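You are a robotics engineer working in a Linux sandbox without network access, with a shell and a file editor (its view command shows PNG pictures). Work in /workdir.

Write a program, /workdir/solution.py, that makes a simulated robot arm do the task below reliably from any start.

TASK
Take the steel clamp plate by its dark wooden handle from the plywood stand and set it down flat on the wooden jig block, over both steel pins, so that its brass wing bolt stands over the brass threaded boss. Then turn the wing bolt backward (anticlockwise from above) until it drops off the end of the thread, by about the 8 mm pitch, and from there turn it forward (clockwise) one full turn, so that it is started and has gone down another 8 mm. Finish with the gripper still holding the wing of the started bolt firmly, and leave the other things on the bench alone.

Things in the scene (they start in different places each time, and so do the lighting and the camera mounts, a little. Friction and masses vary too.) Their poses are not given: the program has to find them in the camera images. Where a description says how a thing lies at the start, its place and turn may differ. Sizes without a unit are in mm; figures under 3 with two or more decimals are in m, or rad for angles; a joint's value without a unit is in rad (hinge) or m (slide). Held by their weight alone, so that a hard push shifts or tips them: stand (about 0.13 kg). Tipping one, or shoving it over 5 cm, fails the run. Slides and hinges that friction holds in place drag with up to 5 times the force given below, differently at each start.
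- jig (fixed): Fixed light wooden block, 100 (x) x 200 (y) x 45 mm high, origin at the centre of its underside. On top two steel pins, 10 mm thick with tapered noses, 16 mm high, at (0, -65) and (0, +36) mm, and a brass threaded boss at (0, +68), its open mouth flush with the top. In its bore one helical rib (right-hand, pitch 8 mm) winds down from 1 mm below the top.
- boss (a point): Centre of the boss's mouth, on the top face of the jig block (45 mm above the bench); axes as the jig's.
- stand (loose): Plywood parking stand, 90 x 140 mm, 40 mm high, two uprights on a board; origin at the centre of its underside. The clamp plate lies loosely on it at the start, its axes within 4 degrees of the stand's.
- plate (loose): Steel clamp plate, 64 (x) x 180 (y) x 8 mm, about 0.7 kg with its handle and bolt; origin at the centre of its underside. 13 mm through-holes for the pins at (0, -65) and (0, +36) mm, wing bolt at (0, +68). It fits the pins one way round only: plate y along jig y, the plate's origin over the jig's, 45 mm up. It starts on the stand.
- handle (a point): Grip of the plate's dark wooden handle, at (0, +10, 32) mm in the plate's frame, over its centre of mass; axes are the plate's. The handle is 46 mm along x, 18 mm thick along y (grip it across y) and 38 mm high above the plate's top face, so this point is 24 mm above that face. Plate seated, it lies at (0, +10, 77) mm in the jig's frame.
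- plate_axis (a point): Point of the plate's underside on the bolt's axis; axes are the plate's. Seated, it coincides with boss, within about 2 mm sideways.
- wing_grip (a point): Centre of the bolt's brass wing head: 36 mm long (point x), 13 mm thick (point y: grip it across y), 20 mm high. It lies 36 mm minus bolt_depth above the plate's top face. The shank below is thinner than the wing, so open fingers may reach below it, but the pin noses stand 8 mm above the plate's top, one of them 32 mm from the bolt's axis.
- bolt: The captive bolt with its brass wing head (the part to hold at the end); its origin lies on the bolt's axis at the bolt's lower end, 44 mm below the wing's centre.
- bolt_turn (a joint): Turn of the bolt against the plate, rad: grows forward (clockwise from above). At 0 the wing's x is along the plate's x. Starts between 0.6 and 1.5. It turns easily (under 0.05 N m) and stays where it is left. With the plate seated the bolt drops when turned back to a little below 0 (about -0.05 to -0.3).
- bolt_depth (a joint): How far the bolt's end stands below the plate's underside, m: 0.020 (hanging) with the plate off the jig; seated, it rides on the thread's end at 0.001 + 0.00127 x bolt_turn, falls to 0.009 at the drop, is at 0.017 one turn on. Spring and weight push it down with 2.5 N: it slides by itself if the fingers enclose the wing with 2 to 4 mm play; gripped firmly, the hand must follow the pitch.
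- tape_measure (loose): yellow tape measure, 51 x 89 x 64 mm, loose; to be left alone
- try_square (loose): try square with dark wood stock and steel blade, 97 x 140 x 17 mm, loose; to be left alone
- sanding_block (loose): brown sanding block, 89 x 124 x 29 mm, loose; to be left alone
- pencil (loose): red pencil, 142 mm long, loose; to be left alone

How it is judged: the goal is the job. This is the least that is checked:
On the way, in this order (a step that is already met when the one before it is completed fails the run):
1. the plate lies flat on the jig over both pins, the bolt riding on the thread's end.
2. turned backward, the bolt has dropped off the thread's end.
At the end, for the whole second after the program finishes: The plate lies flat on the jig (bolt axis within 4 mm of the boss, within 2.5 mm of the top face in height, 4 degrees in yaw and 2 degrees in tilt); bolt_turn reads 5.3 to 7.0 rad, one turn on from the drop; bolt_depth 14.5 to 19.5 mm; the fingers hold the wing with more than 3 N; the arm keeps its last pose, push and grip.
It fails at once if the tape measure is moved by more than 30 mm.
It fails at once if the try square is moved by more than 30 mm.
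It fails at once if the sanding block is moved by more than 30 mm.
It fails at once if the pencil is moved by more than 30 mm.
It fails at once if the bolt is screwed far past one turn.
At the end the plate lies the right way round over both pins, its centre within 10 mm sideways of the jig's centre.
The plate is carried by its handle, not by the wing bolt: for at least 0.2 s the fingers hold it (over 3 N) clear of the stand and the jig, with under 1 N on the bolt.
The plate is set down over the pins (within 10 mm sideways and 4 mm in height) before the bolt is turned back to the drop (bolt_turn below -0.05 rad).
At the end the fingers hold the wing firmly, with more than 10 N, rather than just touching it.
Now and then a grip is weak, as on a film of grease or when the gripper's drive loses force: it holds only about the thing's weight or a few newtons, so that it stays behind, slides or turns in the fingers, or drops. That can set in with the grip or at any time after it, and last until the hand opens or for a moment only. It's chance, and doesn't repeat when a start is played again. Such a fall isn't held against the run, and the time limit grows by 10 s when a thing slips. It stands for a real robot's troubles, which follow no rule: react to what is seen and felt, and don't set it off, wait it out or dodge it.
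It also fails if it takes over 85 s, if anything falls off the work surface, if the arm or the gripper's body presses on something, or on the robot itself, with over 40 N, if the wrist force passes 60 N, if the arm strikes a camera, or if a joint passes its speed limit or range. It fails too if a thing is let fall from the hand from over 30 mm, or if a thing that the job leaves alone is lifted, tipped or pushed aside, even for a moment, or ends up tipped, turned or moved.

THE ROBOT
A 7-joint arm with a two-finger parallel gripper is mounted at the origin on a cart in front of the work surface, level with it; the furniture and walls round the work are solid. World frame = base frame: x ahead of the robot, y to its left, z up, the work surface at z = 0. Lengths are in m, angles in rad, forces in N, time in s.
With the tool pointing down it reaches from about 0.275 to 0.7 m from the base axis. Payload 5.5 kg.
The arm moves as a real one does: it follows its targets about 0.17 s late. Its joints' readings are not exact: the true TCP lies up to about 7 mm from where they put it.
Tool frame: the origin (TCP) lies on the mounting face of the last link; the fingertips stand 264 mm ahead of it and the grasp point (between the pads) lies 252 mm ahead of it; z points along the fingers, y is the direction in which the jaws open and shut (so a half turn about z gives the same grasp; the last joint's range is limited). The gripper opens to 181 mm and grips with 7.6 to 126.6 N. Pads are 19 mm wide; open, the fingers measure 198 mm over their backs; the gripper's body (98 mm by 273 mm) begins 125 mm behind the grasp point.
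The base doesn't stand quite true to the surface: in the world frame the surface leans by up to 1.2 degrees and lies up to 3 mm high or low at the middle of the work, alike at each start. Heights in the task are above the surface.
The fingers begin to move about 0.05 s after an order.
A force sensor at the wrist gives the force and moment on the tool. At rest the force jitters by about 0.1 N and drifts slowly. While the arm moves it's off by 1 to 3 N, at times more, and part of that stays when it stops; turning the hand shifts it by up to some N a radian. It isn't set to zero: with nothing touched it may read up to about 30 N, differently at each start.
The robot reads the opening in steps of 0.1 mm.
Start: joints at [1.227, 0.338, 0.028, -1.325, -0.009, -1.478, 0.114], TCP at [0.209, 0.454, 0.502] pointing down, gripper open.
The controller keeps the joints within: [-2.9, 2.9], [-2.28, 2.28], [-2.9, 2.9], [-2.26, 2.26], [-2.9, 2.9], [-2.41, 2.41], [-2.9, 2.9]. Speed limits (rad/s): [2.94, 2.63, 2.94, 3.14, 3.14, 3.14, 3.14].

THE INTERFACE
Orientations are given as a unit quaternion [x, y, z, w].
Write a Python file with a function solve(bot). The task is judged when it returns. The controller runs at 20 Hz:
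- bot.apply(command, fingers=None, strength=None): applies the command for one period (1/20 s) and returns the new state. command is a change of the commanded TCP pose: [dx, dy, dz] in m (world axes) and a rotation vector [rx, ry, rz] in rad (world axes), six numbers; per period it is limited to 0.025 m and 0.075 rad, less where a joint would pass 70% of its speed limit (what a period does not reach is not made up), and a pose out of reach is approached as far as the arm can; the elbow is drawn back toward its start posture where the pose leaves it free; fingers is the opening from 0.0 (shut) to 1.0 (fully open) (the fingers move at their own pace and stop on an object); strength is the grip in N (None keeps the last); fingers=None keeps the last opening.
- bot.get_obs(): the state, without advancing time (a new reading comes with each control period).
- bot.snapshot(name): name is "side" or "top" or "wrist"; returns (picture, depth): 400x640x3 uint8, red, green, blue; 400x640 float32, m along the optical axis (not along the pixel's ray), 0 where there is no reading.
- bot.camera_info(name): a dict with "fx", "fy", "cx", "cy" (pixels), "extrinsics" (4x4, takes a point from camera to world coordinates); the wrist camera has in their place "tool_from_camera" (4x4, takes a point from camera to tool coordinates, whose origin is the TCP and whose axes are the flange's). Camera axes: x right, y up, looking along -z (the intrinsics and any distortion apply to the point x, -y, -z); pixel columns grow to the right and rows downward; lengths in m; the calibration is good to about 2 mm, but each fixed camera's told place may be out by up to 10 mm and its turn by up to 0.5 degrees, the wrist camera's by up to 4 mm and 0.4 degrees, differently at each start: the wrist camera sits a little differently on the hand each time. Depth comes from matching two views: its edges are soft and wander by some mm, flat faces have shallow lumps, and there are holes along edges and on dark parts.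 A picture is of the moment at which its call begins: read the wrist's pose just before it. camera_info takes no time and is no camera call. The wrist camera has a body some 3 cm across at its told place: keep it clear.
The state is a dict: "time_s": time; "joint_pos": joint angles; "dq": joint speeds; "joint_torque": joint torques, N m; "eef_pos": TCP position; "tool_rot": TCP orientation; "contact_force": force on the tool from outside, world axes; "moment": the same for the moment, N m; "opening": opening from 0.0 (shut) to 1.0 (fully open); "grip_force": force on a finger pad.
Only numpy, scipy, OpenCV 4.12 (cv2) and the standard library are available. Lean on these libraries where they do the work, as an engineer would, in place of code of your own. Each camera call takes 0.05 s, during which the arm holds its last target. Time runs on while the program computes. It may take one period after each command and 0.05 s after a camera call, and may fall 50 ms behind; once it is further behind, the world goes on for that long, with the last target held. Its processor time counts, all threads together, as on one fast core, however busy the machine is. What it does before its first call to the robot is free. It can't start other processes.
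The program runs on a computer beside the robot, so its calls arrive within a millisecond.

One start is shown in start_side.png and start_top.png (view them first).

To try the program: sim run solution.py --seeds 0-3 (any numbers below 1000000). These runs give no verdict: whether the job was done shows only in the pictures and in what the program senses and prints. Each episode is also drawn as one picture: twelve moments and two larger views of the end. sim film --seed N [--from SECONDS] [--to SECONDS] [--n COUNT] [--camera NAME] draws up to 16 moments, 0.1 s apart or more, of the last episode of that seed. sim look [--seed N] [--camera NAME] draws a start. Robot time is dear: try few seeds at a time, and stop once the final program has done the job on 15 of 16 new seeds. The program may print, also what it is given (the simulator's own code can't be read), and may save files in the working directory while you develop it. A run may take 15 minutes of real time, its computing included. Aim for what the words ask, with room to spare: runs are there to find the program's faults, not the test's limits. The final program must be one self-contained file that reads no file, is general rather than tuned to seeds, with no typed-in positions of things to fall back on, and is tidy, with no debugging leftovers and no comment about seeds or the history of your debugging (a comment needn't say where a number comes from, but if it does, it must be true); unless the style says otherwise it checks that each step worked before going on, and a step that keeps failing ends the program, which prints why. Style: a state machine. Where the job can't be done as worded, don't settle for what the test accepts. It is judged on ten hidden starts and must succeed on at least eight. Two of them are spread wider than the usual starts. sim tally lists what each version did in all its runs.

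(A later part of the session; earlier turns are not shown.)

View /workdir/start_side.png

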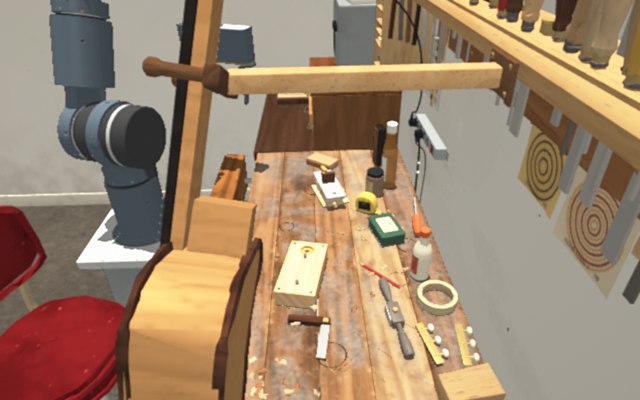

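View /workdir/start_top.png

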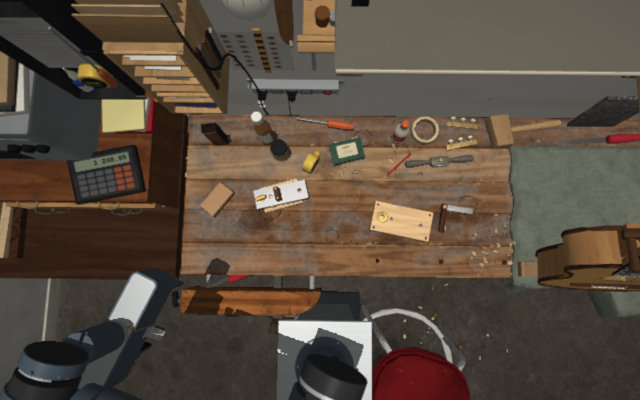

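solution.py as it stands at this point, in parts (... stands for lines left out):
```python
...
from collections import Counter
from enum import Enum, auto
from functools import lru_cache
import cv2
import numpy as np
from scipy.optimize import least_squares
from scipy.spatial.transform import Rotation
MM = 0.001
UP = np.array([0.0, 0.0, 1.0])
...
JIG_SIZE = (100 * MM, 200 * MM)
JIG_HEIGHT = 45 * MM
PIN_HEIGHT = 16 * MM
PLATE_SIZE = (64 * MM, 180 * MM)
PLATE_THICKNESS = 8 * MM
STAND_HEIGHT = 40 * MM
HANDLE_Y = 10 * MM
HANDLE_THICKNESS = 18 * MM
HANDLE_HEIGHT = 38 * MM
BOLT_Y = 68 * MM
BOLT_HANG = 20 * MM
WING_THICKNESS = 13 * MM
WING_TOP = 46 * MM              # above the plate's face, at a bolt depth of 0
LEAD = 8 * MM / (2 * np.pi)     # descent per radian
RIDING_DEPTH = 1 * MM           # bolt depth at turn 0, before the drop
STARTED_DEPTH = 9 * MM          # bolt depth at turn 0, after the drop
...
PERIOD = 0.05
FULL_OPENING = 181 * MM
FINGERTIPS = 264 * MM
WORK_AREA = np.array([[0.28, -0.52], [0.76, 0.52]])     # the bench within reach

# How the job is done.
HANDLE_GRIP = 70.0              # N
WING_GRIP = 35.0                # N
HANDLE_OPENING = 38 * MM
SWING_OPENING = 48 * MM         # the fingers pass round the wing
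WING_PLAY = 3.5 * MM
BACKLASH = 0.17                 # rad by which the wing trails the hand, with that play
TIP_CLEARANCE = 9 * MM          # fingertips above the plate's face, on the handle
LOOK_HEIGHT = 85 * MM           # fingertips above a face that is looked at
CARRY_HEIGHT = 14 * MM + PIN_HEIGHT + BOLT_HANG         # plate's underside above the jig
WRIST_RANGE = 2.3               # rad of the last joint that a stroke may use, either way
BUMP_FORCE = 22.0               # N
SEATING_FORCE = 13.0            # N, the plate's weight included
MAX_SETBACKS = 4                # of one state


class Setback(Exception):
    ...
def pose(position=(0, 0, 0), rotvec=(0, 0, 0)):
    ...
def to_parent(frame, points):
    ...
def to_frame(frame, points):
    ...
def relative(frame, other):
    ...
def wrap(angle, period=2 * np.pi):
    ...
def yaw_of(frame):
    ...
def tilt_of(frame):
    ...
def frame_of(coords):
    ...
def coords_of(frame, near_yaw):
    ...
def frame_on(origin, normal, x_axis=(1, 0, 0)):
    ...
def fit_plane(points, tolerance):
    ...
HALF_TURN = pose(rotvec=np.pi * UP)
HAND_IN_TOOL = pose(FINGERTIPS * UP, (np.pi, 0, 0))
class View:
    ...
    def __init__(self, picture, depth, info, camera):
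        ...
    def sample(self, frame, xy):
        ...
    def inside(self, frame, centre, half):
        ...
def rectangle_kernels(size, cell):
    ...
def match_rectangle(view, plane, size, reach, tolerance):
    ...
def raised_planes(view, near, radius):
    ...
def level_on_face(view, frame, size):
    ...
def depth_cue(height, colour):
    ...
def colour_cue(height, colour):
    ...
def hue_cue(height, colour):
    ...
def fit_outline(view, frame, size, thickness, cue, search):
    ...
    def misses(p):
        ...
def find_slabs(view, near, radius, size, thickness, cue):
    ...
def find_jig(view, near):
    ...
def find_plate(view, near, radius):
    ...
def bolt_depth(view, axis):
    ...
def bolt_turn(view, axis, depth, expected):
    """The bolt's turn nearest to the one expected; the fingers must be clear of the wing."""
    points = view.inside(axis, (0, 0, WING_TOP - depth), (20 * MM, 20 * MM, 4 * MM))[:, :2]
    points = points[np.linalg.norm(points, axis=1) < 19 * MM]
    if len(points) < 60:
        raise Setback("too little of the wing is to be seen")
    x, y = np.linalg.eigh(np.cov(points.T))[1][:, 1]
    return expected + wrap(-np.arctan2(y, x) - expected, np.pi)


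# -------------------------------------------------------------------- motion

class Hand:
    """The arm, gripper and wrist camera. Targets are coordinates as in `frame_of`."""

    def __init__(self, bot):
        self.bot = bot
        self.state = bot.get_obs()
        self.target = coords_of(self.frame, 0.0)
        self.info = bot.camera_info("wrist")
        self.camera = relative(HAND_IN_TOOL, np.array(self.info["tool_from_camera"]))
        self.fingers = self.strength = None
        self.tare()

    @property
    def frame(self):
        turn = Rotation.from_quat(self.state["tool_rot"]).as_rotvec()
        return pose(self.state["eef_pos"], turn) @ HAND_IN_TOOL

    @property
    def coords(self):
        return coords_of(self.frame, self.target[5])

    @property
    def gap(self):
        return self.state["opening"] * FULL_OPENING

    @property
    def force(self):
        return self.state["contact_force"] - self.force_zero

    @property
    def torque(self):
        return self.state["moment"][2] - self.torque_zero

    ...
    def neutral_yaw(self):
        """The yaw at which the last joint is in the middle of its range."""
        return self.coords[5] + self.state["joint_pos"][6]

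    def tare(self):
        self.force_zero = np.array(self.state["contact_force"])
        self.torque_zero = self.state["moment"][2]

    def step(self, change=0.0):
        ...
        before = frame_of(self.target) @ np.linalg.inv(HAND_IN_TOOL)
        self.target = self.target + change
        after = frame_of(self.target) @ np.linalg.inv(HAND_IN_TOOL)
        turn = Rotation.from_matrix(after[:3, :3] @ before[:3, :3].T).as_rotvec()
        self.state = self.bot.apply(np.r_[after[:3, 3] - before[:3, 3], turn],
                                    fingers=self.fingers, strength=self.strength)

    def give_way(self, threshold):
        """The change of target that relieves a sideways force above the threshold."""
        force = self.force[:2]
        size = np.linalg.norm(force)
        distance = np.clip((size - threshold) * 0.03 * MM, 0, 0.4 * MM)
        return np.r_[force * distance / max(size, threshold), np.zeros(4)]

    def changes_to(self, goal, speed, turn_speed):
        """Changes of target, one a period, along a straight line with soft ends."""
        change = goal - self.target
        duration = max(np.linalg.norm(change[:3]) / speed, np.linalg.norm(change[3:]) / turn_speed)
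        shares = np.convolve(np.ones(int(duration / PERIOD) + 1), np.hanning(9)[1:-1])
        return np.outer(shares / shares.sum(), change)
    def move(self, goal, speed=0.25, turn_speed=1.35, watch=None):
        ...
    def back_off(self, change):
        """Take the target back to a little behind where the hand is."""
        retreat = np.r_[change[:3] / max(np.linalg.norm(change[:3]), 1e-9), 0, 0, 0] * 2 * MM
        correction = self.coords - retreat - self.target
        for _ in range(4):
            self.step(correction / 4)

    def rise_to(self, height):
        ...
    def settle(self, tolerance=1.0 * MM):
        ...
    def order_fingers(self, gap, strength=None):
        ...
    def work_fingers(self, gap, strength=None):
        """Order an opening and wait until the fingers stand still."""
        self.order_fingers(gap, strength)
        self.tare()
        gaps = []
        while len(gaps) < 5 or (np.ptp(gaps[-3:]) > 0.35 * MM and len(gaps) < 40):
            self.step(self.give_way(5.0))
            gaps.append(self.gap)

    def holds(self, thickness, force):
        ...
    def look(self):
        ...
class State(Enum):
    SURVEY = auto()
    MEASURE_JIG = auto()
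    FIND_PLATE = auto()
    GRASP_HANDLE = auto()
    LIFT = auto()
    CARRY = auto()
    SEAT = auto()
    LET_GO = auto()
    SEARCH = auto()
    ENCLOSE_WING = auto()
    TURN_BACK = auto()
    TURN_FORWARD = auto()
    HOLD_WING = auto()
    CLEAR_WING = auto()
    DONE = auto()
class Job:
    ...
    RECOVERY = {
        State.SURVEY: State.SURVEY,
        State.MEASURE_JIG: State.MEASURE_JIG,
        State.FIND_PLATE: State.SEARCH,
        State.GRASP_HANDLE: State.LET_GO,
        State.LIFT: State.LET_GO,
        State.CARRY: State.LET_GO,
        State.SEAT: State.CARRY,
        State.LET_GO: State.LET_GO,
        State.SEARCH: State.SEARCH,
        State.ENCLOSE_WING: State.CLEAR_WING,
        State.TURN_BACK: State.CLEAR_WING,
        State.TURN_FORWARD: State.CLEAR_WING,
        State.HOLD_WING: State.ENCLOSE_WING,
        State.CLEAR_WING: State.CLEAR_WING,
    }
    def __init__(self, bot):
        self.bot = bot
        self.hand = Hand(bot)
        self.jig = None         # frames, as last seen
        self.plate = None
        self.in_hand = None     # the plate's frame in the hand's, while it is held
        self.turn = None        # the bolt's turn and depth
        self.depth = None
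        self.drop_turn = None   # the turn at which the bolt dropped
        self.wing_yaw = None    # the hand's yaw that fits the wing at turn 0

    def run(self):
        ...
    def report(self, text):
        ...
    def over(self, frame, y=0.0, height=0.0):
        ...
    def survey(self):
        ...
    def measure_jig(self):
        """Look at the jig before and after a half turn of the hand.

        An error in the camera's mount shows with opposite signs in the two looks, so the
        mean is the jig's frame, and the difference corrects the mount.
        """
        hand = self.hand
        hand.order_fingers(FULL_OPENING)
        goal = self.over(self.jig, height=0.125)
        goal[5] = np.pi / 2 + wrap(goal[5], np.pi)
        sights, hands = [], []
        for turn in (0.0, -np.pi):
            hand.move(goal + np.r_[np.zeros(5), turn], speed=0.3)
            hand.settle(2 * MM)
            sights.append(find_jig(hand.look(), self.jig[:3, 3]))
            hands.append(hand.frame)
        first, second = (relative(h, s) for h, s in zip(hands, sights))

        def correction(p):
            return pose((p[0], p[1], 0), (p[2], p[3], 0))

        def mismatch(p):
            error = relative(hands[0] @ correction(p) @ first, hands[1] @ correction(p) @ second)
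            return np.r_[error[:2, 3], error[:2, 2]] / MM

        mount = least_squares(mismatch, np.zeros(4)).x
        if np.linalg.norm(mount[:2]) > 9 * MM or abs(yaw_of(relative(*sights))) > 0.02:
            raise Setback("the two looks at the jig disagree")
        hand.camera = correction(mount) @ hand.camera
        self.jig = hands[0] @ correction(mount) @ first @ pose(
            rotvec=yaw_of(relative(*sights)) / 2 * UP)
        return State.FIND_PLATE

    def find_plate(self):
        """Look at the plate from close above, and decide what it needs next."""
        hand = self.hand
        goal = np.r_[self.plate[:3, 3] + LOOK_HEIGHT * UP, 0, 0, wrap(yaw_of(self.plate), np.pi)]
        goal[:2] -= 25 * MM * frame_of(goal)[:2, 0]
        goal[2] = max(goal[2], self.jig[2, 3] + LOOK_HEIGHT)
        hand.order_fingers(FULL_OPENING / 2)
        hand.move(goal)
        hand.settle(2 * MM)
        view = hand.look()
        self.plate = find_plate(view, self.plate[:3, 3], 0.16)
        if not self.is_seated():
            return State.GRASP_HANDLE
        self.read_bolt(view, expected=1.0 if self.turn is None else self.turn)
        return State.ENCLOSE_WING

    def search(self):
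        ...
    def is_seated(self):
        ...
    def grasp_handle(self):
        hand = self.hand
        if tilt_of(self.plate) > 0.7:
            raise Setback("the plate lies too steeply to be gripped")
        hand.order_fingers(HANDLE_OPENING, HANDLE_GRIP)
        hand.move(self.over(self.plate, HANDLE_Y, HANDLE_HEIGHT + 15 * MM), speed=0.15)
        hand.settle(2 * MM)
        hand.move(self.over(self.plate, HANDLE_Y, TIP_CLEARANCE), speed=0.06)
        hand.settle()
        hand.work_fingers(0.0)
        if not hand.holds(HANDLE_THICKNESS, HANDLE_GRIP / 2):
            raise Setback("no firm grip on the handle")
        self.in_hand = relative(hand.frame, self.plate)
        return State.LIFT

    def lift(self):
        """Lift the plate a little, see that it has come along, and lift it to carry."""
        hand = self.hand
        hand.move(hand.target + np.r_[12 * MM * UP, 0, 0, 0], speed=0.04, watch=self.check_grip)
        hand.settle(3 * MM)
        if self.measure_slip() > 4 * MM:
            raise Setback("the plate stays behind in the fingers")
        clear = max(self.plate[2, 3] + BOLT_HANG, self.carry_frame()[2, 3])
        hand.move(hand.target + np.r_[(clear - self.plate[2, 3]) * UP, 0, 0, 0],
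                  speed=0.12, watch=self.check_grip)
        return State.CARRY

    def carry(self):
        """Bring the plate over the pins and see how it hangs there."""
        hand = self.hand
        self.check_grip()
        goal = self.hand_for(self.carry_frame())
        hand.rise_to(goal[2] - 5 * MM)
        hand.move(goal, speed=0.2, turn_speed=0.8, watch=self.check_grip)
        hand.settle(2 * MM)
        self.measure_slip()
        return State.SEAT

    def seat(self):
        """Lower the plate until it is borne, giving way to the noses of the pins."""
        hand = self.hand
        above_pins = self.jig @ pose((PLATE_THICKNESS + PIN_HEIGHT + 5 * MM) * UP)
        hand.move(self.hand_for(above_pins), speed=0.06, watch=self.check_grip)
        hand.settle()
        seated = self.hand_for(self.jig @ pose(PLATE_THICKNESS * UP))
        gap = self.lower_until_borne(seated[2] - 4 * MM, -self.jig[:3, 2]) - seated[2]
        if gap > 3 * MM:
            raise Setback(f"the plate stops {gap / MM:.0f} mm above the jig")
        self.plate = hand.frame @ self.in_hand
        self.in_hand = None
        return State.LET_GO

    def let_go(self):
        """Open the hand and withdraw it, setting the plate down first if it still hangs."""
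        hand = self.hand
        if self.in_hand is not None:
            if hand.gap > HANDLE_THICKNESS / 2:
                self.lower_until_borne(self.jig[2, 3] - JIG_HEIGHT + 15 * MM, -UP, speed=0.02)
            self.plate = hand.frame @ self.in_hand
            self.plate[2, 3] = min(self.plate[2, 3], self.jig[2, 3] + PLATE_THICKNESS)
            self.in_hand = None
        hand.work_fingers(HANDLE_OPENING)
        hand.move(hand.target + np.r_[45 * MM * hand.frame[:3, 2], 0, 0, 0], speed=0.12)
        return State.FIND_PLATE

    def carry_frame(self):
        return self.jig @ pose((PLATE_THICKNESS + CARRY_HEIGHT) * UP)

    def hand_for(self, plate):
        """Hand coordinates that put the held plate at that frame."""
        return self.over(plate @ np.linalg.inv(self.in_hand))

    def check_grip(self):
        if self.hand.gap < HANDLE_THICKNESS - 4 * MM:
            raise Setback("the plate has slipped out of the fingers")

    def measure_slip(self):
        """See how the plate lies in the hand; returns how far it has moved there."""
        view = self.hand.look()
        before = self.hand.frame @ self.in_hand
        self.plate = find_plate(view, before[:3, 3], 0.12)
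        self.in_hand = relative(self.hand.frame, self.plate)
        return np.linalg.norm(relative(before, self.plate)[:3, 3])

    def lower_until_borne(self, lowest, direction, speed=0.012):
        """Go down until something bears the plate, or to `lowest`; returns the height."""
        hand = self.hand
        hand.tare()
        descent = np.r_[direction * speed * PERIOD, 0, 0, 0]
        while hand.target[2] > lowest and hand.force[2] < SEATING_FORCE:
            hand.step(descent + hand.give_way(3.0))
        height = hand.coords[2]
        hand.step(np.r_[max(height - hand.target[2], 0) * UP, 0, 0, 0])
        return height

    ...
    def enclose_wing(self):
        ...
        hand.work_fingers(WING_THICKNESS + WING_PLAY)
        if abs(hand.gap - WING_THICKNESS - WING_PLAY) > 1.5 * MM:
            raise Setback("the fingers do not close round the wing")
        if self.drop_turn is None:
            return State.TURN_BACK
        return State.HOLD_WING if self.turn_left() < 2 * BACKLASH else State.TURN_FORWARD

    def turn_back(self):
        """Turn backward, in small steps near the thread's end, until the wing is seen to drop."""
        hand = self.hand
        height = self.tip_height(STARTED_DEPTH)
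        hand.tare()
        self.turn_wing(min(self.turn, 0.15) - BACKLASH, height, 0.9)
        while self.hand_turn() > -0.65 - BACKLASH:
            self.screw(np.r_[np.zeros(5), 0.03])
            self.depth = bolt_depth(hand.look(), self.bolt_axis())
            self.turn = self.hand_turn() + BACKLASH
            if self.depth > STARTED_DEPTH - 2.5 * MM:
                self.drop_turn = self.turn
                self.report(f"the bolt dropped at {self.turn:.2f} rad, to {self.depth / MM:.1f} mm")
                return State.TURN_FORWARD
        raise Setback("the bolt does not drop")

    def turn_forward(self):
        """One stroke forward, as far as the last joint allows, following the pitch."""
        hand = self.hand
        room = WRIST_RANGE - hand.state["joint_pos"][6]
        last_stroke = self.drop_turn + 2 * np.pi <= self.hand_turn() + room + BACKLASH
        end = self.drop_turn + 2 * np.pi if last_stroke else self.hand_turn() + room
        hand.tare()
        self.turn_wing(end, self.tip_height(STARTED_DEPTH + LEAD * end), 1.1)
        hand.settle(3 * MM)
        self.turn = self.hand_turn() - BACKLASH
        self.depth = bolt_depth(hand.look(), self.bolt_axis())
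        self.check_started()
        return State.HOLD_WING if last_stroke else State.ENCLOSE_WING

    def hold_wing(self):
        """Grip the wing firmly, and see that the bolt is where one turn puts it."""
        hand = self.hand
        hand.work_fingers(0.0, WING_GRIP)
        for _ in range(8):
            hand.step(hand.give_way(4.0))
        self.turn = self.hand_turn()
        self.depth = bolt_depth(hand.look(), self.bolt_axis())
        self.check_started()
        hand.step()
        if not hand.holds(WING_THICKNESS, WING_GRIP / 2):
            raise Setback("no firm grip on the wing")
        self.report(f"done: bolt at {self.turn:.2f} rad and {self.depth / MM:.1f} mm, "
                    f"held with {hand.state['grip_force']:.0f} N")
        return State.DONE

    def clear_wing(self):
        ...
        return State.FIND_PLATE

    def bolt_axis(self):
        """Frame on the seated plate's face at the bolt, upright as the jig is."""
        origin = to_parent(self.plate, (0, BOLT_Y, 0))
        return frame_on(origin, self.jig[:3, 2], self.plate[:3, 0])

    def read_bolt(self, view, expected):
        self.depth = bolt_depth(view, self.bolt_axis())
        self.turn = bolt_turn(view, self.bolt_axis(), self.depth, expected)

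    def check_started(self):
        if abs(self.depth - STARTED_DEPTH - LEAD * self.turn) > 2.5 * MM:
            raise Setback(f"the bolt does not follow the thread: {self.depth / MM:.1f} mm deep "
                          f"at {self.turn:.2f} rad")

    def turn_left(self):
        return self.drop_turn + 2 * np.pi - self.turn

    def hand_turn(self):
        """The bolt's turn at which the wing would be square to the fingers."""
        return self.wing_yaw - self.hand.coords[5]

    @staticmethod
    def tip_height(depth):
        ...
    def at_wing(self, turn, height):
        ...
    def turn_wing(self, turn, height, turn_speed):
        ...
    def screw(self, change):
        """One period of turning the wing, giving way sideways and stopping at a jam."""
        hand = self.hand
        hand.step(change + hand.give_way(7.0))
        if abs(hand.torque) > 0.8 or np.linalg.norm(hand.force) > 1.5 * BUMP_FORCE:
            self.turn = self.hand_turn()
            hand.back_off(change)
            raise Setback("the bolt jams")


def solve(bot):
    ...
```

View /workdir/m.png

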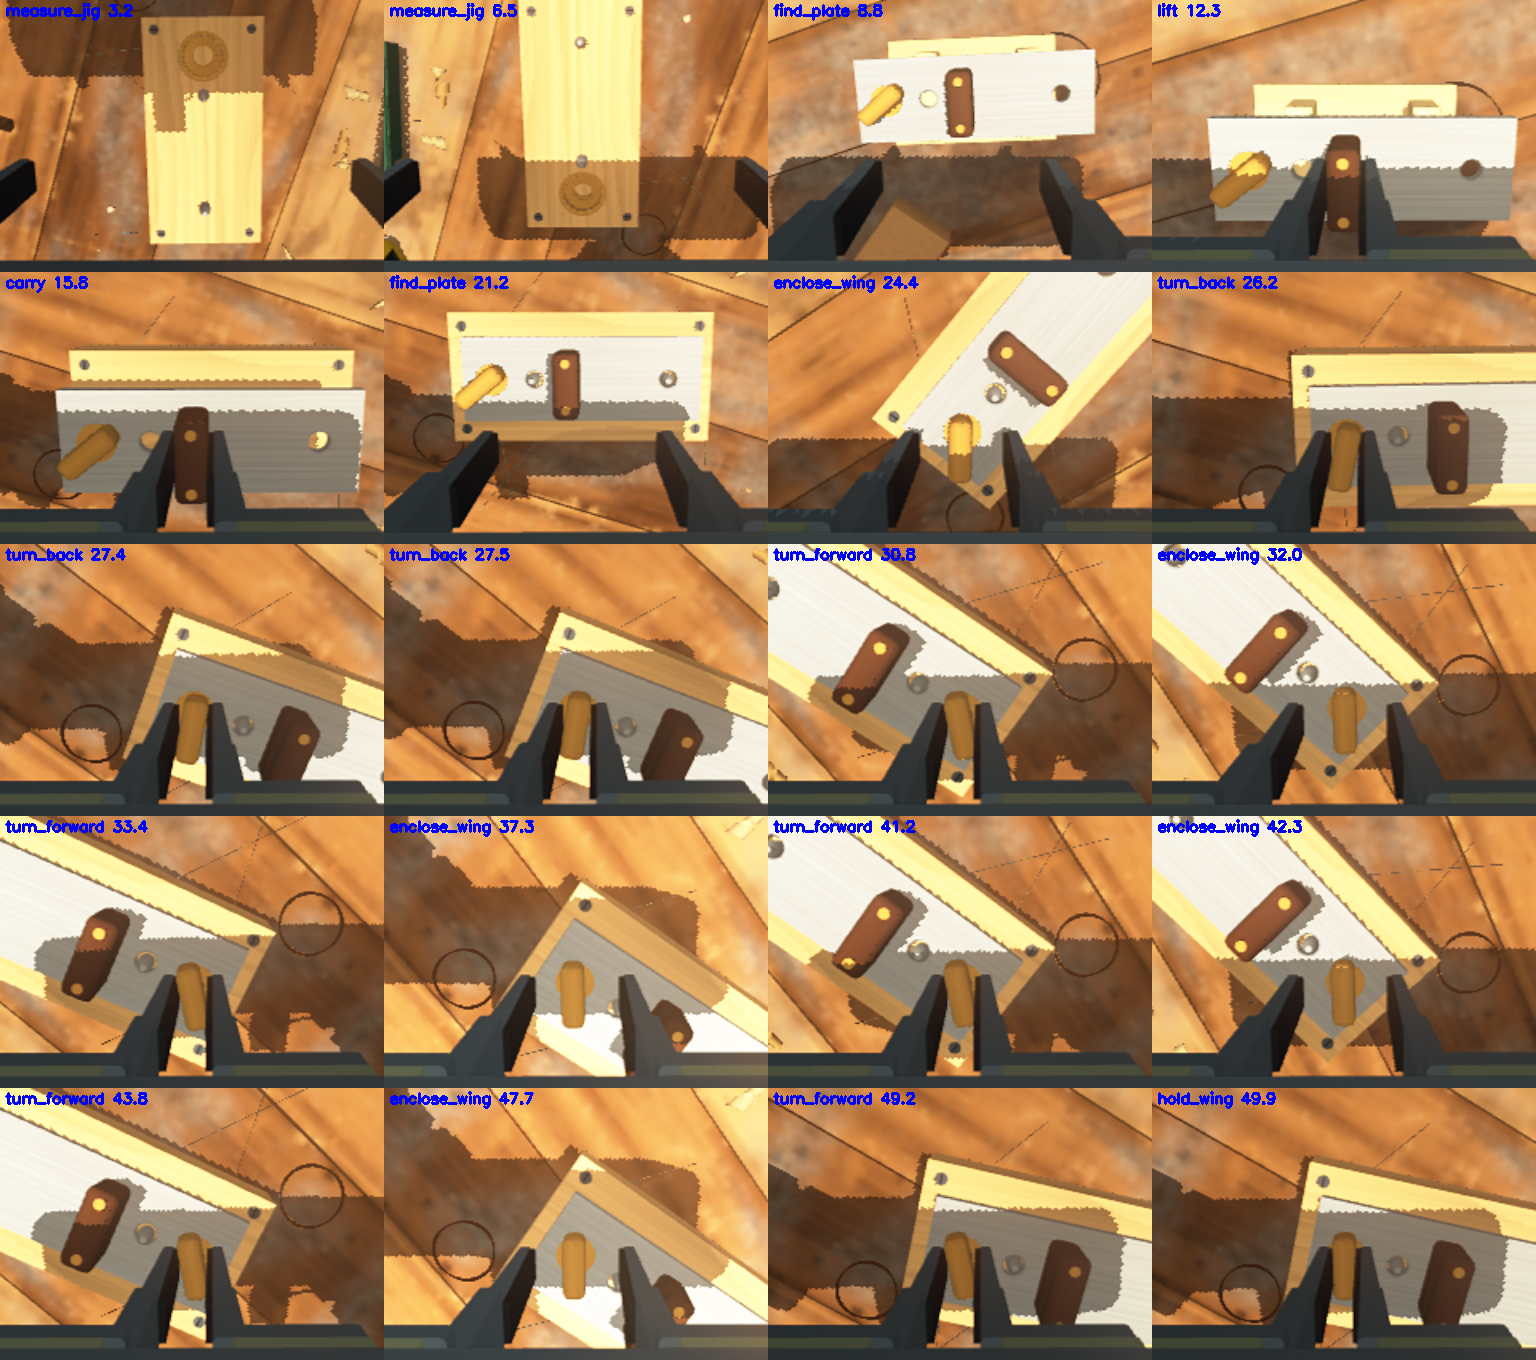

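```bash
cd /workdir; python3 - <<'E'
s=open('solution.py').read()
def rep(a,b):
    global s
    assert s.count(a)==1,(s.count(a),a)
    s=s.replace(a,b)
rep("WRIST_RANGE = 2.3 ","WRIST_RANGE = 2.4 ")
rep('''    def torque(self):
        return self.state["moment"][2] - self.torque_zero
''','''    def moment(self):
        return self.state["moment"] - self.moment_zero

    @property
    def tip_force(self):
        """Sideways force on the fingertips, from the moment: it drifts less as the hand turns."""
        return np.cross(UP, self.moment) / FINGERTIPS

    @property
    def wrist_angle(self):
        """The last joint's angle; it grows as the yaw falls."""
        return self.state["joint_pos"][6]
''')
rep('''self.coords[5] + self.state["joint_pos"][6]''','''self.coords[5] + self.wrist_angle''')
rep('''self.torque_zero = self.state["moment"][2]''','''self.moment_zero = np.array(self.state["moment"])''')
rep('''    def give_way(self, threshold):
        """The change of target that relieves a sideways force above the threshold."""
        force = self.force[:2]
        size = np.linalg.norm(force)
        distance = np.clip((size - threshold) * 0.03 * MM, 0, 0.4 * MM)
        return np.r_[force * distance / max(size, threshold), np.zeros(4)]

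''','')
rep('''class Hand:
''','''def shift(offset):
    """Change of coordinates for a plain translation."""
    return np.r_[offset, 0, 0, 0]


def give_way(force, threshold):
    """One period's change of coordinates that relieves a sideways force above the threshold."""
    sideways = force * (1, 1, 0)
    size = np.linalg.norm(sideways)
    distance = np.clip((size - threshold) * 0.03 * MM, 0, 0.4 * MM)
    return shift(sideways * distance / max(size, threshold))


class Hand:
''')
rep("retreat = np.r_[change[:3] / max(np.linalg.norm(change[:3]), 1e-9), 0, 0, 0] * 2 * MM","retreat = shift(change[:3] / max(np.linalg.norm(change[:3]), 1e-9) * 2 * MM)")
rep("self.step(self.give_way(5.0))","self.step(give_way(self.force, 6.0))")
rep('''        goal[5] = np.pi / 2 + wrap(goal[5], np.pi)
''','''        bearing = np.arctan2(goal[1], goal[0])
        goal[5] = bearing + np.clip(wrap(goal[5] - bearing, np.pi), -0.6, 0.6) + np.pi / 2
''')
rep('''        if not self.is_seated():
            return State.GRASP_HANDLE
        self.read_bolt(view, expected=1.0 if self.turn is None else self.turn)
        return State.ENCLOSE_WING
''','''        if self.is_seated():
            self.read_bolt(view)
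            return State.ENCLOSE_WING
        if self.drop_turn is not None:
            raise Setback("the plate has left its seat with the bolt in the thread")
        return State.GRASP_HANDLE
''')
a=s.index("    def lift(self):"); b=s.index("    def carry(self):")
s=s[:a]+'''    def lift(self):
        """Lift the plate just clear and then to carrying height, seeing that it comes along."""
        hand = self.hand
        resting = self.plate[2, 3]
        carrying = max(resting + BOLT_HANG + 12 * MM, self.carry_frame()[2, 3])
        for rise, speed in ((12 * MM, 0.04), (carrying - resting - 12 * MM, 0.12)):
            hand.move(hand.target + shift(rise * UP), speed, watch=self.check_firm)
            hand.settle(3 * MM)
            if self.measure_slip() > 3 * MM:
                raise Setback("the plate slides in the fingers")
        return State.CARRY

'''+s[b:]
a=s.index("    def seat(self):"); b=s.index("    def carry_frame(self):")
s=s[:a]+'''    def seat(self):
        """Lower the plate until it is borne, giving way to the noses of the pins."""
        hand = self.hand
        above_pins = self.jig @ pose((PLATE_THICKNESS + PIN_HEIGHT + 5 * MM) * UP)
        hand.move(self.hand_for(above_pins), speed=0.06, watch=self.check_held)
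        hand.settle()
        seated = self.hand_for(self.jig @ pose(PLATE_THICKNESS * UP))[2]
        gap = self.lower_until_borne(seated, self.jig[:3, 2]) - seated
        if gap > 3 * MM:
            raise Setback(f"the plate stops {gap / MM:.0f} mm above the jig")
        self.forget_grip()
        return State.LET_GO

    def let_go(self):
        """Open the hand and withdraw it, setting the plate down first if it still hangs."""
        hand = self.hand
        if self.in_hand is not None:
            if hand.gap > HANDLE_THICKNESS / 2:
                bench = self.jig[2, 3] - JIG_HEIGHT
                self.lower_until_borne(bench + PLATE_THICKNESS + TIP_CLEARANCE, UP)
            self.forget_grip()
        hand.work_fingers(HANDLE_OPENING)
        hand.move(hand.target + shift(45 * MM * hand.frame[:3, 2]), speed=0.12)
        return State.FIND_PLATE

    def forget_grip(self):
        """Note where to look for the plate, now that the hand no longer bears it."""
        self.plate = self.hand.frame @ self.in_hand
        self.plate[2, 3] = min(self.plate[2, 3], self.jig[2, 3] + PLATE_THICKNESS)
        self.in_hand = None

'''+s[b:]
rep('''    def check_grip(self):
        if self.hand.gap < HANDLE_THICKNESS - 4 * MM:
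            raise Setback("the plate has slipped out of the fingers")
''','''    def check_held(self):
        if self.hand.gap < HANDLE_THICKNESS - 4 * MM:
            raise Setback("the plate has slipped out of the fingers")

    def check_firm(self):
        self.check_held()
        if not self.hand.holds(HANDLE_THICKNESS, HANDLE_GRIP / 2):
            raise Setback("the grip on the handle is weak")
''')
s=s.replace("check_grip","check_held")
rep('''        if not hand.holds(HANDLE_THICKNESS, HANDLE_GRIP / 2):
            raise Setback("no firm grip on the handle")
''','''        self.check_firm()
''')
a=s.index("    def lower_until_borne("); b=s.index("    def turn_back(self):")
s=s[:a]+'''    def lower_until_borne(self, expected, up):
        """Go down, creeping at the expected height, until the plate is borne; returns the height."""
        hand = self.hand
        hand.tare()
        while hand.target[2] > expected - 4 * MM and hand.force[2] < SEATING_FORCE:
            speed = 0.011 if hand.target[2] > expected + 1.5 * MM else 0.004
            hand.step(shift(-speed * PERIOD * up) + give_way(hand.force, 3.0))
        height = hand.coords[2]
        hand.step(shift(max(height - hand.target[2], 0) * UP))
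        return height

    # Starting the bolt

    def enclose_wing(self):
        """Put the fingers round the wing with play, the last joint ready for a stroke."""
        hand = self.hand
        hand.work_fingers(SWING_OPENING, WING_GRIP)
        self.choose_wing_yaw()
        if np.linalg.norm(to_frame(self.bolt_axis(), hand.target[:3])[:2]) > 6 * MM:
            hand.move(self.at_wing(self.turn, WING_TOP + 12 * MM), speed=0.15)
            hand.settle(2 * MM)
        hand.move(self.at_wing(self.turn, self.tip_height(self.depth) + 3 * MM), speed=0.06)
        hand.settle()
        self.read_bolt(hand.look())
        if abs(self.hand_turn() - self.turn) > 0.3:
            raise Setback("the wing is not square to the fingers")
        hand.work_fingers(WING_THICKNESS + WING_PLAY)
        if abs(hand.gap - WING_THICKNESS - WING_PLAY) > 1.5 * MM:
            raise Setback("the fingers do not close round the wing")
        return State.TURN_BACK if self.drop_turn is None else State.TURN_FORWARD

'''+s[b:]
rep('''        self.turn_wing(min(self.turn, 0.15) - BACKLASH, height, 0.9)
        while self.hand_turn() > -0.65 - BACKLASH:
''','''        self.turn_wing(0.15 - BACKLASH, height, 0.9)
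        while self.hand_turn() > FURTHEST_BACK - BACKLASH:
''')
rep('''BACKLASH = 0.17 ''','''FURTHEST_BACK = -0.6            # rad of bolt turn, in search of the drop
BACKLASH = 0.17 ''')
rep('''room = WRIST_RANGE - hand.state["joint_pos"][6]''','''room = WRIST_RANGE - hand.wrist_angle''')
rep("hand.step(hand.give_way(4.0))","hand.step(give_way(hand.force, 4.0))")
rep('''    def read_bolt(self, view, expected):
        self.depth = bolt_depth(view, self.bolt_axis())
        self.turn = bolt_turn(view, self.bolt_axis(), self.depth, expected)
''','''    def read_bolt(self, view):
        """Measure the bolt with the fingers clear of it, and judge whether it has dropped."""
        self.depth = bolt_depth(view, self.bolt_axis())
        self.turn = bolt_turn(view, self.bolt_axis(), self.depth, self.turn)
        if self.depth - LEAD * self.turn < (RIDING_DEPTH + STARTED_DEPTH) / 2:
            self.drop_turn = None
        elif self.drop_turn is None:
            if self.wing_yaw is None or self.turn > 0.1:
                raise Setback("the bolt does not ride on the thread's end")
            self.drop_turn = self.turn

    def choose_wing_yaw(self):
        """Of the yaws that fit the wing, take the nearest that leaves room for the next stroke."""
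        hand = self.hand
        yaw = hand.target[5] + wrap(yaw_of(self.plate) - self.turn - hand.target[5], np.pi)
        if self.drop_turn is None:
            stroke = FURTHEST_BACK - BACKLASH - self.turn
        else:
            stroke = min(self.drop_turn + 2 * np.pi - self.turn, np.pi / 2)
        end_angle = hand.neutral_yaw - yaw + stroke
        if abs(end_angle) > WRIST_RANGE + BACKLASH / 2:
            yaw += np.copysign(np.pi, end_angle)
        self.wing_yaw = yaw + self.turn
''')
rep('''    def turn_left(self):
        return self.drop_turn + 2 * np.pi - self.turn

''','')
rep('''        self.turn = None        # the bolt's turn and depth
''','''        self.turn = FIRST_TURN  # the bolt's turn and depth
''')
rep('''LEAD = 8''','''FIRST_TURN = 1.05               # rad, middle of the range in which the bolt starts
LEAD = 8''')
rep("hand.step(change + hand.give_way(7.0))","hand.step(change + give_way(hand.tip_force, 5.0))")
rep("abs(hand.torque)","abs(hand.moment[2])")
open('solution.py','w').write(s)
h=open('harness.txt').read().replace("if job.turn is not None","if job.depth is not None"); open('harness.txt','w').write(h)
E
cat solution.py harness.txt > dev.py; sim run dev.py --seeds 2-5
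```

```text
seed 2: stopped at 51.52 s: the program stopped with an error, or used up its computing time (51.52 s, 2.92 s of it while the program computed)
  peaks (forces smoothed over 0.04 s; joint_speed as a share of its limit): {'wrist_N': 28.89, 'joint_speed': 0.42}
  printed:
    Traceback (most recent call last):
      File "/workdir/dev.py", line 923, in solve
        pickle.dump(dict(L=r.L,S=r.S),open(fn,'wb'))
        ~~~~~~~~~~~^^^^^^^^^^^^^^^^^^^^^^^^^^^^^^^^^
    OSError: [Errno 27] File too large
       [  0.0] survey dF [0 0 0] gap 181.0 g 0 q7 0.11 
       [  7.4] measure_jig dF [2. 2. 1.] gap 181.0 g 0 q7 1.24 jig [ 517.8 -173.    40.5   -0.4    1.2   -1.9] mount [1.9 0.9 0.  0.1 0.  0. ]
       [  9.6] find_plate dF [2. 2. 1.] gap 90.5 g 0 q7 0.32 plate [458.6 170.9  42.2  -0.6   0.8  10. ] rel [-70.3 341.8   3.2  -0.2  -0.4  11.9]
       [ 12.2] grasp_handle dF [ 1.  3. 11.] gap 17.7 g 70 q7 0.32 inhand [-0.2 -9.9 -9.6 -0.   0.1 -0. ]
       [ 13.8] lift dF [ 3.  3. 20.] gap 17.7 g 70 q7 0.31 inhand [ -0.4 -10.3  -9.2  -0.1   0.2  -0.1]
       [ 16.3] carry dF [1. 2. 2.] gap 17.7 g 70 q7 -0.19 inhand [ -0.5 -10.   -9.2  -0.1   0.3   0.1]
       [ 19.8] seat dF [ 3.  4. 22.] gap 17.7 g 70 q7 -0.17 
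       [ 20.9] let_go dF [ 9. 11. 16.] gap 38.0 g 0 q7 -0.16 
       [ 22.0] find_plate dF [1. 1. 2.] gap 90.5 g 0 q7 -0.20 plate [ 518.5 -173.    48.8   -0.5    1.1   -2.1] rel [ 0.5 -0.   8.2 -0.  -0.1 -0.3] turn 1.48 depth 3.2
       [ 26.3] enclose_wing dF [2. 2. 1.] gap 16.5 g 0 q7 1.38  turn 1.45 depth 2.4
       [ 31.0] turn_back dF [3. 4. 6.] gap 16.5 g 2 q7 -0.72  turn -0.60 depth 1.4
     31.0 s  TURN_BACK: the bolt does not drop
       [ 32.1] clear_wing dF [1. 2. 4.] gap 48.0 g 0 q7 -0.81  turn -0.60 depth 1.4
       [ 33.3] find_plate dF [2. 1. 1.] gap 90.5 g 0 q7 -0.21 plate [ 518.7 -173.3   48.8   -0.5    1.3   -1.2] rel [ 0.7 -0.3  8.3 -0.   0.1  0.7] turn -0.59 depth 8.7
       [ 37.0] enclose_wing dF [1. 1. 1.] gap 16.5 g 0 q7 -0.63  turn -0.57 depth 8.4
       [ 40.3] turn_forward dF [2. 3. 4.] gap 16.5 g 1 q7 2.16  turn 2.26 depth 11.6
       [ 44.7] enclose_wing dF [2. 2. 4.] gap 16.5 g 0 q7 -0.84  turn 2.24 depth 11.4
       [ 48.1] turn_forward dF [3. 3. 4.] gap 16.5 g 1 q7 2.11  turn 5.33 depth 15.8
       [ 49.8] enclose_wing dF [2. 2. 3.] gap 16.5 g 0 q7 2.04  turn 5.31 depth 15.6
       [ 50.7] turn_forward dF [2. 3. 2.] gap 16.5 g 1 q7 2.39  turn 5.52 depth 15.5
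     51.5 s  done: bolt at 5.69 rad and 16.1 mm, held with 35 N
       [ 51.5] hold_wing dF [ 9.  4. 29.] gap 12.9 g 35 q7 2.42  turn 5.69 depth 16.1
        d/r005_45.pkl
seed 3: stopped at 48.34 s: the program stopped with an error, or used up its computing time (48.34 s, 2.74 s of it while the program computed)
  peaks (forces smoothed over 0.04 s; joint_speed as a share of its limit): {'wrist_N': 8.98, 'joint_speed': 0.43}
  printed:
    Traceback (most recent call last):
      File "/workdir/dev.py", line 923, in solve
        pickle.dump(dict(L=r.L,S=r.S),open(fn,'wb'))
        ~~~~~~~~~~~^^^^^^^^^^^^^^^^^^^^^^^^^^^^^^^^^
    OSError: [Errno 27] File too large
       [  0.0] survey dF [0 0 0] gap 181.0 g 0 q7 0.11 
       [  7.6] measure_jig dF [2. 3. 2.] gap 181.0 g 0 q7 1.11 jig [ 550.  -242.4   43.6   -0.4    1.1    3.6] mount [-1.  -0.7  0.  -0.2 -0.1  0. ]
       [ 10.1] find_plate dF [3. 3. 1.] gap 90.5 g 0 q7 0.46 plate [527.8 121.3  44.6  -0.6   1.1  -7.9] rel [  0.5 364.3   3.   -0.2   0.1 -11.5]
       [ 12.5] grasp_handle dF [2. 1. 5.] gap 17.7 g 70 q7 0.51 inhand [ -0.4 -10.   -9.7   0.    0.1  -0. ]
       [ 14.2] lift dF [ 2.  2. 10.] gap 17.7 g 70 q7 0.50 inhand [-0.5 -9.7 -9.5  0.1 -0.2 -0.1]
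       [ 16.8] carry dF [2. 2. 2.] gap 17.7 g 70 q7 -0.32 inhand [-0.6 -9.8 -9.5  0.1 -0.2 -0. ]
       [ 20.4] seat dF [ 2.  2. 14.] gap 17.7 g 70 q7 -0.32 
       [ 21.5] let_go dF [2. 1. 8.] gap 38.0 g 0 q7 -0.32 
       [ 22.6] find_plate dF [2. 2. 2.] gap 90.5 g 0 q7 -0.38 plate [ 550.3 -242.7   51.7   -0.3    1.1    3.5] rel [ 0.1 -0.4  8.1  0.1  0.  -0. ] turn 0.96 depth 2.4
       [ 26.4] enclose_wing dF [1. 1. 1.] gap 16.5 g 0 q7 0.68  turn 1.02 depth 2.3
       [ 30.5] turn_back dF [2. 3. 7.] gap 16.5 g 2 q7 -0.92  turn -0.60 depth 1.7
     30.5 s  TURN_BACK: the bolt does not drop
       [ 31.6] clear_wing dF [2. 1. 4.] gap 48.0 g 0 q7 -1.01  turn -0.60 depth 1.7
       [ 32.9] find_plate dF [1. 2. 3.] gap 90.5 g 0 q7 -0.40 plate [ 550.4 -243.1   51.7   -0.4    1.2    4.2] rel [ 0.2 -0.8  8.1  0.   0.2  0.7] turn -0.57 depth 8.7
       [ 36.2] enclose_wing dF [1. 2. 1.] gap 16.5 g 0 q7 -0.80  turn -0.58 depth 8.7
       [ 39.6] turn_forward dF [2. 2. 5.] gap 16.5 g 2 q7 2.18  turn 2.45 depth 12.0
       [ 44.0] enclose_wing dF [3. 2. 4.] gap 16.5 g 0 q7 -0.84  turn 2.49 depth 11.9
       [ 47.5] turn_forward dF [2. 1. 4.] gap 16.5 g 2 q7 2.15  turn 5.54 depth 16.4
     48.3 s  done: bolt at 5.72 rad and 15.6 mm, held with 34 N
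       [ 48.3] hold_wing dF [2. 2. 6.] gap 13.0 g 34 q7 2.20  turn 5.72 depth 15.6
        d/r003_592.pkl
seed 4: stopped at 52.98 s: the program stopped with an error, or used up its computing time (52.98 s, 2.77 s of it while the program computed)
  peaks (forces smoothed over 0.04 s; joint_speed as a share of its limit): {'wrist_N': 13.37, 'joint_speed': 0.45}
  printed:
    Traceback (most recent call last):
      File "/workdir/dev.py", line 923, in solve
        pickle.dump(dict(L=r.L,S=r.S),open(fn,'wb'))
        ~~~~~~~~~~~^^^^^^^^^^^^^^^^^^^^^^^^^^^^^^^^^
    OSError: [Errno 27] File too large
       [  0.0] survey dF [0 0 0] gap 181.0 g 0 q7 0.11 
       [  7.4] measure_jig dF [4. 4. 2.] gap 181.0 g 0 q7 1.36 jig [ 531.9 -229.1   41.5   -0.4    1.1  -16.3] mount [-1.9 -0.5  0.  -0.  -0.1  0. ]
       [  9.8] find_plate dF [3. 3. 1.] gap 90.5 g 0 q7 0.52 plate [533.7 100.9  42.1  -0.5   1.1 -10.4] rel [-91.  317.2   3.   -0.1  -0.    5.9]
       [ 12.4] grasp_handle dF [2. 1. 5.] gap 17.7 g 70 q7 0.51 inhand [ -0.4 -10.   -9.7  -0.    0.1  -0. ]
       [ 14.1] lift dF [ 3.  1. 10.] gap 17.7 g 70 q7 0.51 inhand [ -0.5 -10.  -10.    0.    0.2   0.1]
       [ 16.4] carry dF [2. 3. 2.] gap 17.7 g 70 q7 0.01 inhand [ -0.6 -10.  -10.1  -0.    0.1   0.1]
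       [ 20.1] seat dF [ 2.  4. 20.] gap 17.7 g 70 q7 0.02 
       [ 21.2] let_go dF [ 4.  8. 14.] gap 38.0 g 0 q7 0.03 
       [ 22.3] find_plate dF [1. 1. 3.] gap 90.5 g 0 q7 -0.02 plate [ 532.2 -228.9   49.3   -0.3    1.2  -16.6] rel [ 0.1  0.1  7.8  0.1  0.  -0.3] turn 0.99 depth 3.3
       [ 26.2] enclose_wing dF [2. 2. 1.] gap 16.5 g 0 q7 1.08  turn 0.93 depth 3.2
       [ 30.3] turn_back dF [4. 4. 6.] gap 16.5 g 1 q7 -0.55  turn -0.60 depth 2.4
     30.3 s  TURN_BACK: the bolt does not drop
       [ 31.4] clear_wing dF [1. 2. 4.] gap 48.0 g 0 q7 -0.63  turn -0.60 depth 2.4
       [ 32.6] find_plate dF [1. 2. 2.] gap 90.5 g 0 q7 -0.03 plate [ 532.6 -229.3   49.3   -0.3    1.   -15.5] rel [ 0.6 -0.   7.9  0.1 -0.1  0.8] turn -0.58 depth 8.9
       [ 36.1] enclose_wing dF [1. 2. 1.] gap 16.5 g 0 q7 -0.45  turn -0.62 depth 9.2
       [ 39.2] turn_forward dF [6. 3. 5.] gap 16.5 g 1 q7 2.19  turn 2.09 depth 12.7
       [ 43.6] enclose_wing dF [4. 3. 4.] gap 16.5 g 0 q7 -0.84  turn 2.02 depth 12.5
       [ 47.1] turn_forward dF [4. 2. 3.] gap 16.5 g 1 q7 2.12  turn 5.15 depth 16.5
       [ 51.1] enclose_wing dF [3. 3. 3.] gap 16.5 g 0 q7 -0.90  turn 5.09 depth 16.0
       [ 52.2] turn_forward dF [2. 2. 4.] gap 16.5 g 1 q7 -0.44  turn 5.52 depth 16.5
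     53.0 s  done: bolt at 5.70 rad and 16.6 mm, held with 34 N
       [ 53.0] hold_wing dF [1. 0. 5.] gap 13.0 g 34 q7 -0.44  turn 5.70 depth 16.6
        d/r004_1483.pkl
seed 5: stopped at 72.56 s: the program stopped with an error, or used up its computing time (72.56 s, 2.96 s of it while the program computed)
  peaks (forces smoothed over 0.04 s; joint_speed as a share of its limit): {'wrist_N': 9.62, 'joint_speed': 0.45}
  printed:
    Traceback (most recent call last):
      File "/workdir/dev.py", line 923, in solve
        pickle.dump(dict(L=r.L,S=r.S),open(fn,'wb'))
        ~~~~~~~~~~~^^^^^^^^^^^^^^^^^^^^^^^^^^^^^^^^^
    OSError: [Errno 27] File too large
       [  0.0] survey dF [0 0 0] gap 181.0 g 0 q7 0.11 
       [  7.3] measure_jig dF [3. 4. 2.] gap 181.0 g 0 q7 1.36 jig [ 601.3 -185.5   39.9   -0.4    1.1   -6.9] mount [-4.2  0.6 -0.  -0.  -0.   0. ]
       [  9.6] find_plate dF [2. 4. 1.] gap 90.5 g 0 q7 0.41 plate [623.6  94.4  40.6  -0.6   1.   -6.4] rel [-11.7 280.5   3.1  -0.2  -0.1   0.5]
       [ 12.1] grasp_handle dF [1. 1. 3.] gap 17.7 g 70 q7 0.43 inhand [ -0.4 -10.   -9.7  -0.    0.1   0. ]
       [ 13.8] lift dF [ 4.  2. 12.] gap 17.7 g 70 q7 0.43 inhand [-0.8 -9.7 -9.7  0.   0.3 -0. ]
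       [ 15.9] carry dF [1. 2. 2.] gap 17.7 g 70 q7 -0.02 inhand [-0.8 -9.8 -9.7  0.   0.2 -0.1]
       [ 19.8] seat dF [ 2.  3. 15.] gap 17.7 g 70 q7 -0.02 
       [ 20.9] let_go dF [5. 3. 9.] gap 38.0 g 0 q7 -0.02 
       [ 21.9] find_plate dF [2. 1. 2.] gap 90.5 g 0 q7 -0.06 plate [ 601.9 -186.2   47.9   -0.4    1.    -6.9] rel [ 0.6 -0.7  8.  -0.  -0.1  0. ] turn 1.27 depth 3.0
       [ 25.9] enclose_wing dF [2. 4. 1.] gap 16.5 g 0 q7 1.30  turn 1.31 depth 2.8
       [ 28.5] turn_back dF [ 4.  2. 10.] gap 16.5 g 3 q7 -0.05  turn -0.17 depth 1.8
     28.5 s  TURN_BACK: the bolt jams
       [ 29.6] clear_wing dF [2. 3. 8.] gap 48.0 g 0 q7 -0.05  turn -0.17 depth 1.8
       [ 30.4] find_plate dF [1. 2. 2.] gap 90.5 g 0 q7 -0.04 plate [ 601.2 -186.3   47.9   -0.4    1.    -6.6] rel [-0.1 -0.9  8.   0.  -0.1  0.4] turn -0.01 depth 1.6
       [ 33.5] enclose_wing dF [2. 1. 1.] gap 16.5 g 0 q7 0.06  turn -0.02 depth 1.8
       [ 37.0] turn_back dF [1. 2. 4.] gap 16.5 g 2 q7 -0.65  turn -0.60 depth -0.1
     37.0 s  TURN_BACK: the bolt does not drop
       [ 38.1] clear_wing dF [1. 1. 5.] gap 48.0 g 0 q7 -0.72  turn -0.60 depth -0.1
       [ 39.4] find_plate dF [2. 2. 2.] gap 90.5 g 0 q7 -0.10 plate [ 601.5 -186.2   47.9   -0.4    1.1   -6.4] rel [ 0.1 -0.8  8.   0.  -0.1  0.5] turn -0.56 depth 9.0
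       [ 42.9] enclose_wing dF [1. 1. 1.] gap 16.5 g 0 q7 -0.48  turn -0.63 depth 8.7
       [ 44.7] turn_forward dF [3. 2. 8.] gap 16.5 g 1 q7 0.90  turn 0.84 depth 8.7
     44.7 s  TURN_FORWARD: the bolt jams
       [ 45.8] clear_wing dF [2. 1. 4.] gap 48.0 g 0 q7 0.85  turn 0.84 depth 8.7
       [ 47.2] find_plate dF [1. 2. 2.] gap 90.5 g 0 q7 -0.05 plate [ 601.2 -186.3   48.    -0.4    1.1   -7.2] rel [-0.1 -0.9  8.1  0.   0.  -0.3] turn 0.69 depth 10.7
       [ 50.6] enclose_wing dF [1. 2. 1.] gap 16.5 g 0 q7 0.75  turn 0.69 depth 10.5
       [ 52.6] turn_forward dF [3. 4. 6.] gap 16.5 g 3 q7 2.29  turn 2.16 depth 12.3
       [ 56.6] enclose_wing dF [3. 5. 5.] gap 16.5 g 0 q7 -0.77  turn 2.13 depth 11.8
       [ 58.5] turn_forward dF [3. 2. 3.] gap 16.5 g 1 q7 0.71  turn 3.73 depth 11.8
     58.5 s  TURN_FORWARD: the bolt jams
       [ 59.6] clear_wing dF [2. 1. 4.] gap 48.0 g 0 q7 0.64  turn 3.73 depth 11.8
       [ 61.2] find_plate dF [1. 1. 3.] gap 90.5 g 0 q7 -0.04 plate [ 601.6 -186.2   47.9   -0.4    1.1   -7.9] rel [ 0.2 -0.7  8.   0.   0.  -1. ] turn 3.61 depth 14.2
       [ 64.7] enclose_wing dF [2. 2. 1.] gap 16.5 g 0 q7 0.55  turn 3.59 depth 14.2
       [ 66.8] turn_forward dF [2. 4. 6.] gap 16.5 g 3 q7 2.28  turn 5.28 depth 17.1
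       [ 70.8] enclose_wing dF [3. 4. 7.] gap 16.5 g 0 q7 -0.78  turn 5.21 depth 16.2
       [ 71.8] turn_forward dF [3. 2. 7.] gap 16.5 g 3 q7 -0.43  turn 5.54 depth 16.5
     72.6 s  done: bolt at 5.72 rad and 17.3 mm, held with 33 N
       [ 72.6] hold_wing dF [2. 2. 3.] gap 13.2 g 33 q7 -0.43  turn 5.72 depth 17.3
        d/r006_290.pkl
seed 2 drawn, picture: /workdir/pics/film_7_2.png
seed 3 drawn, picture: /workdir/pics/film_7_3.png
seed 4 drawn, picture: /workdir/pics/film_7_4.png
seed 5 drawn, picture: /workdir/pics/film_7_5.png
4 run
```

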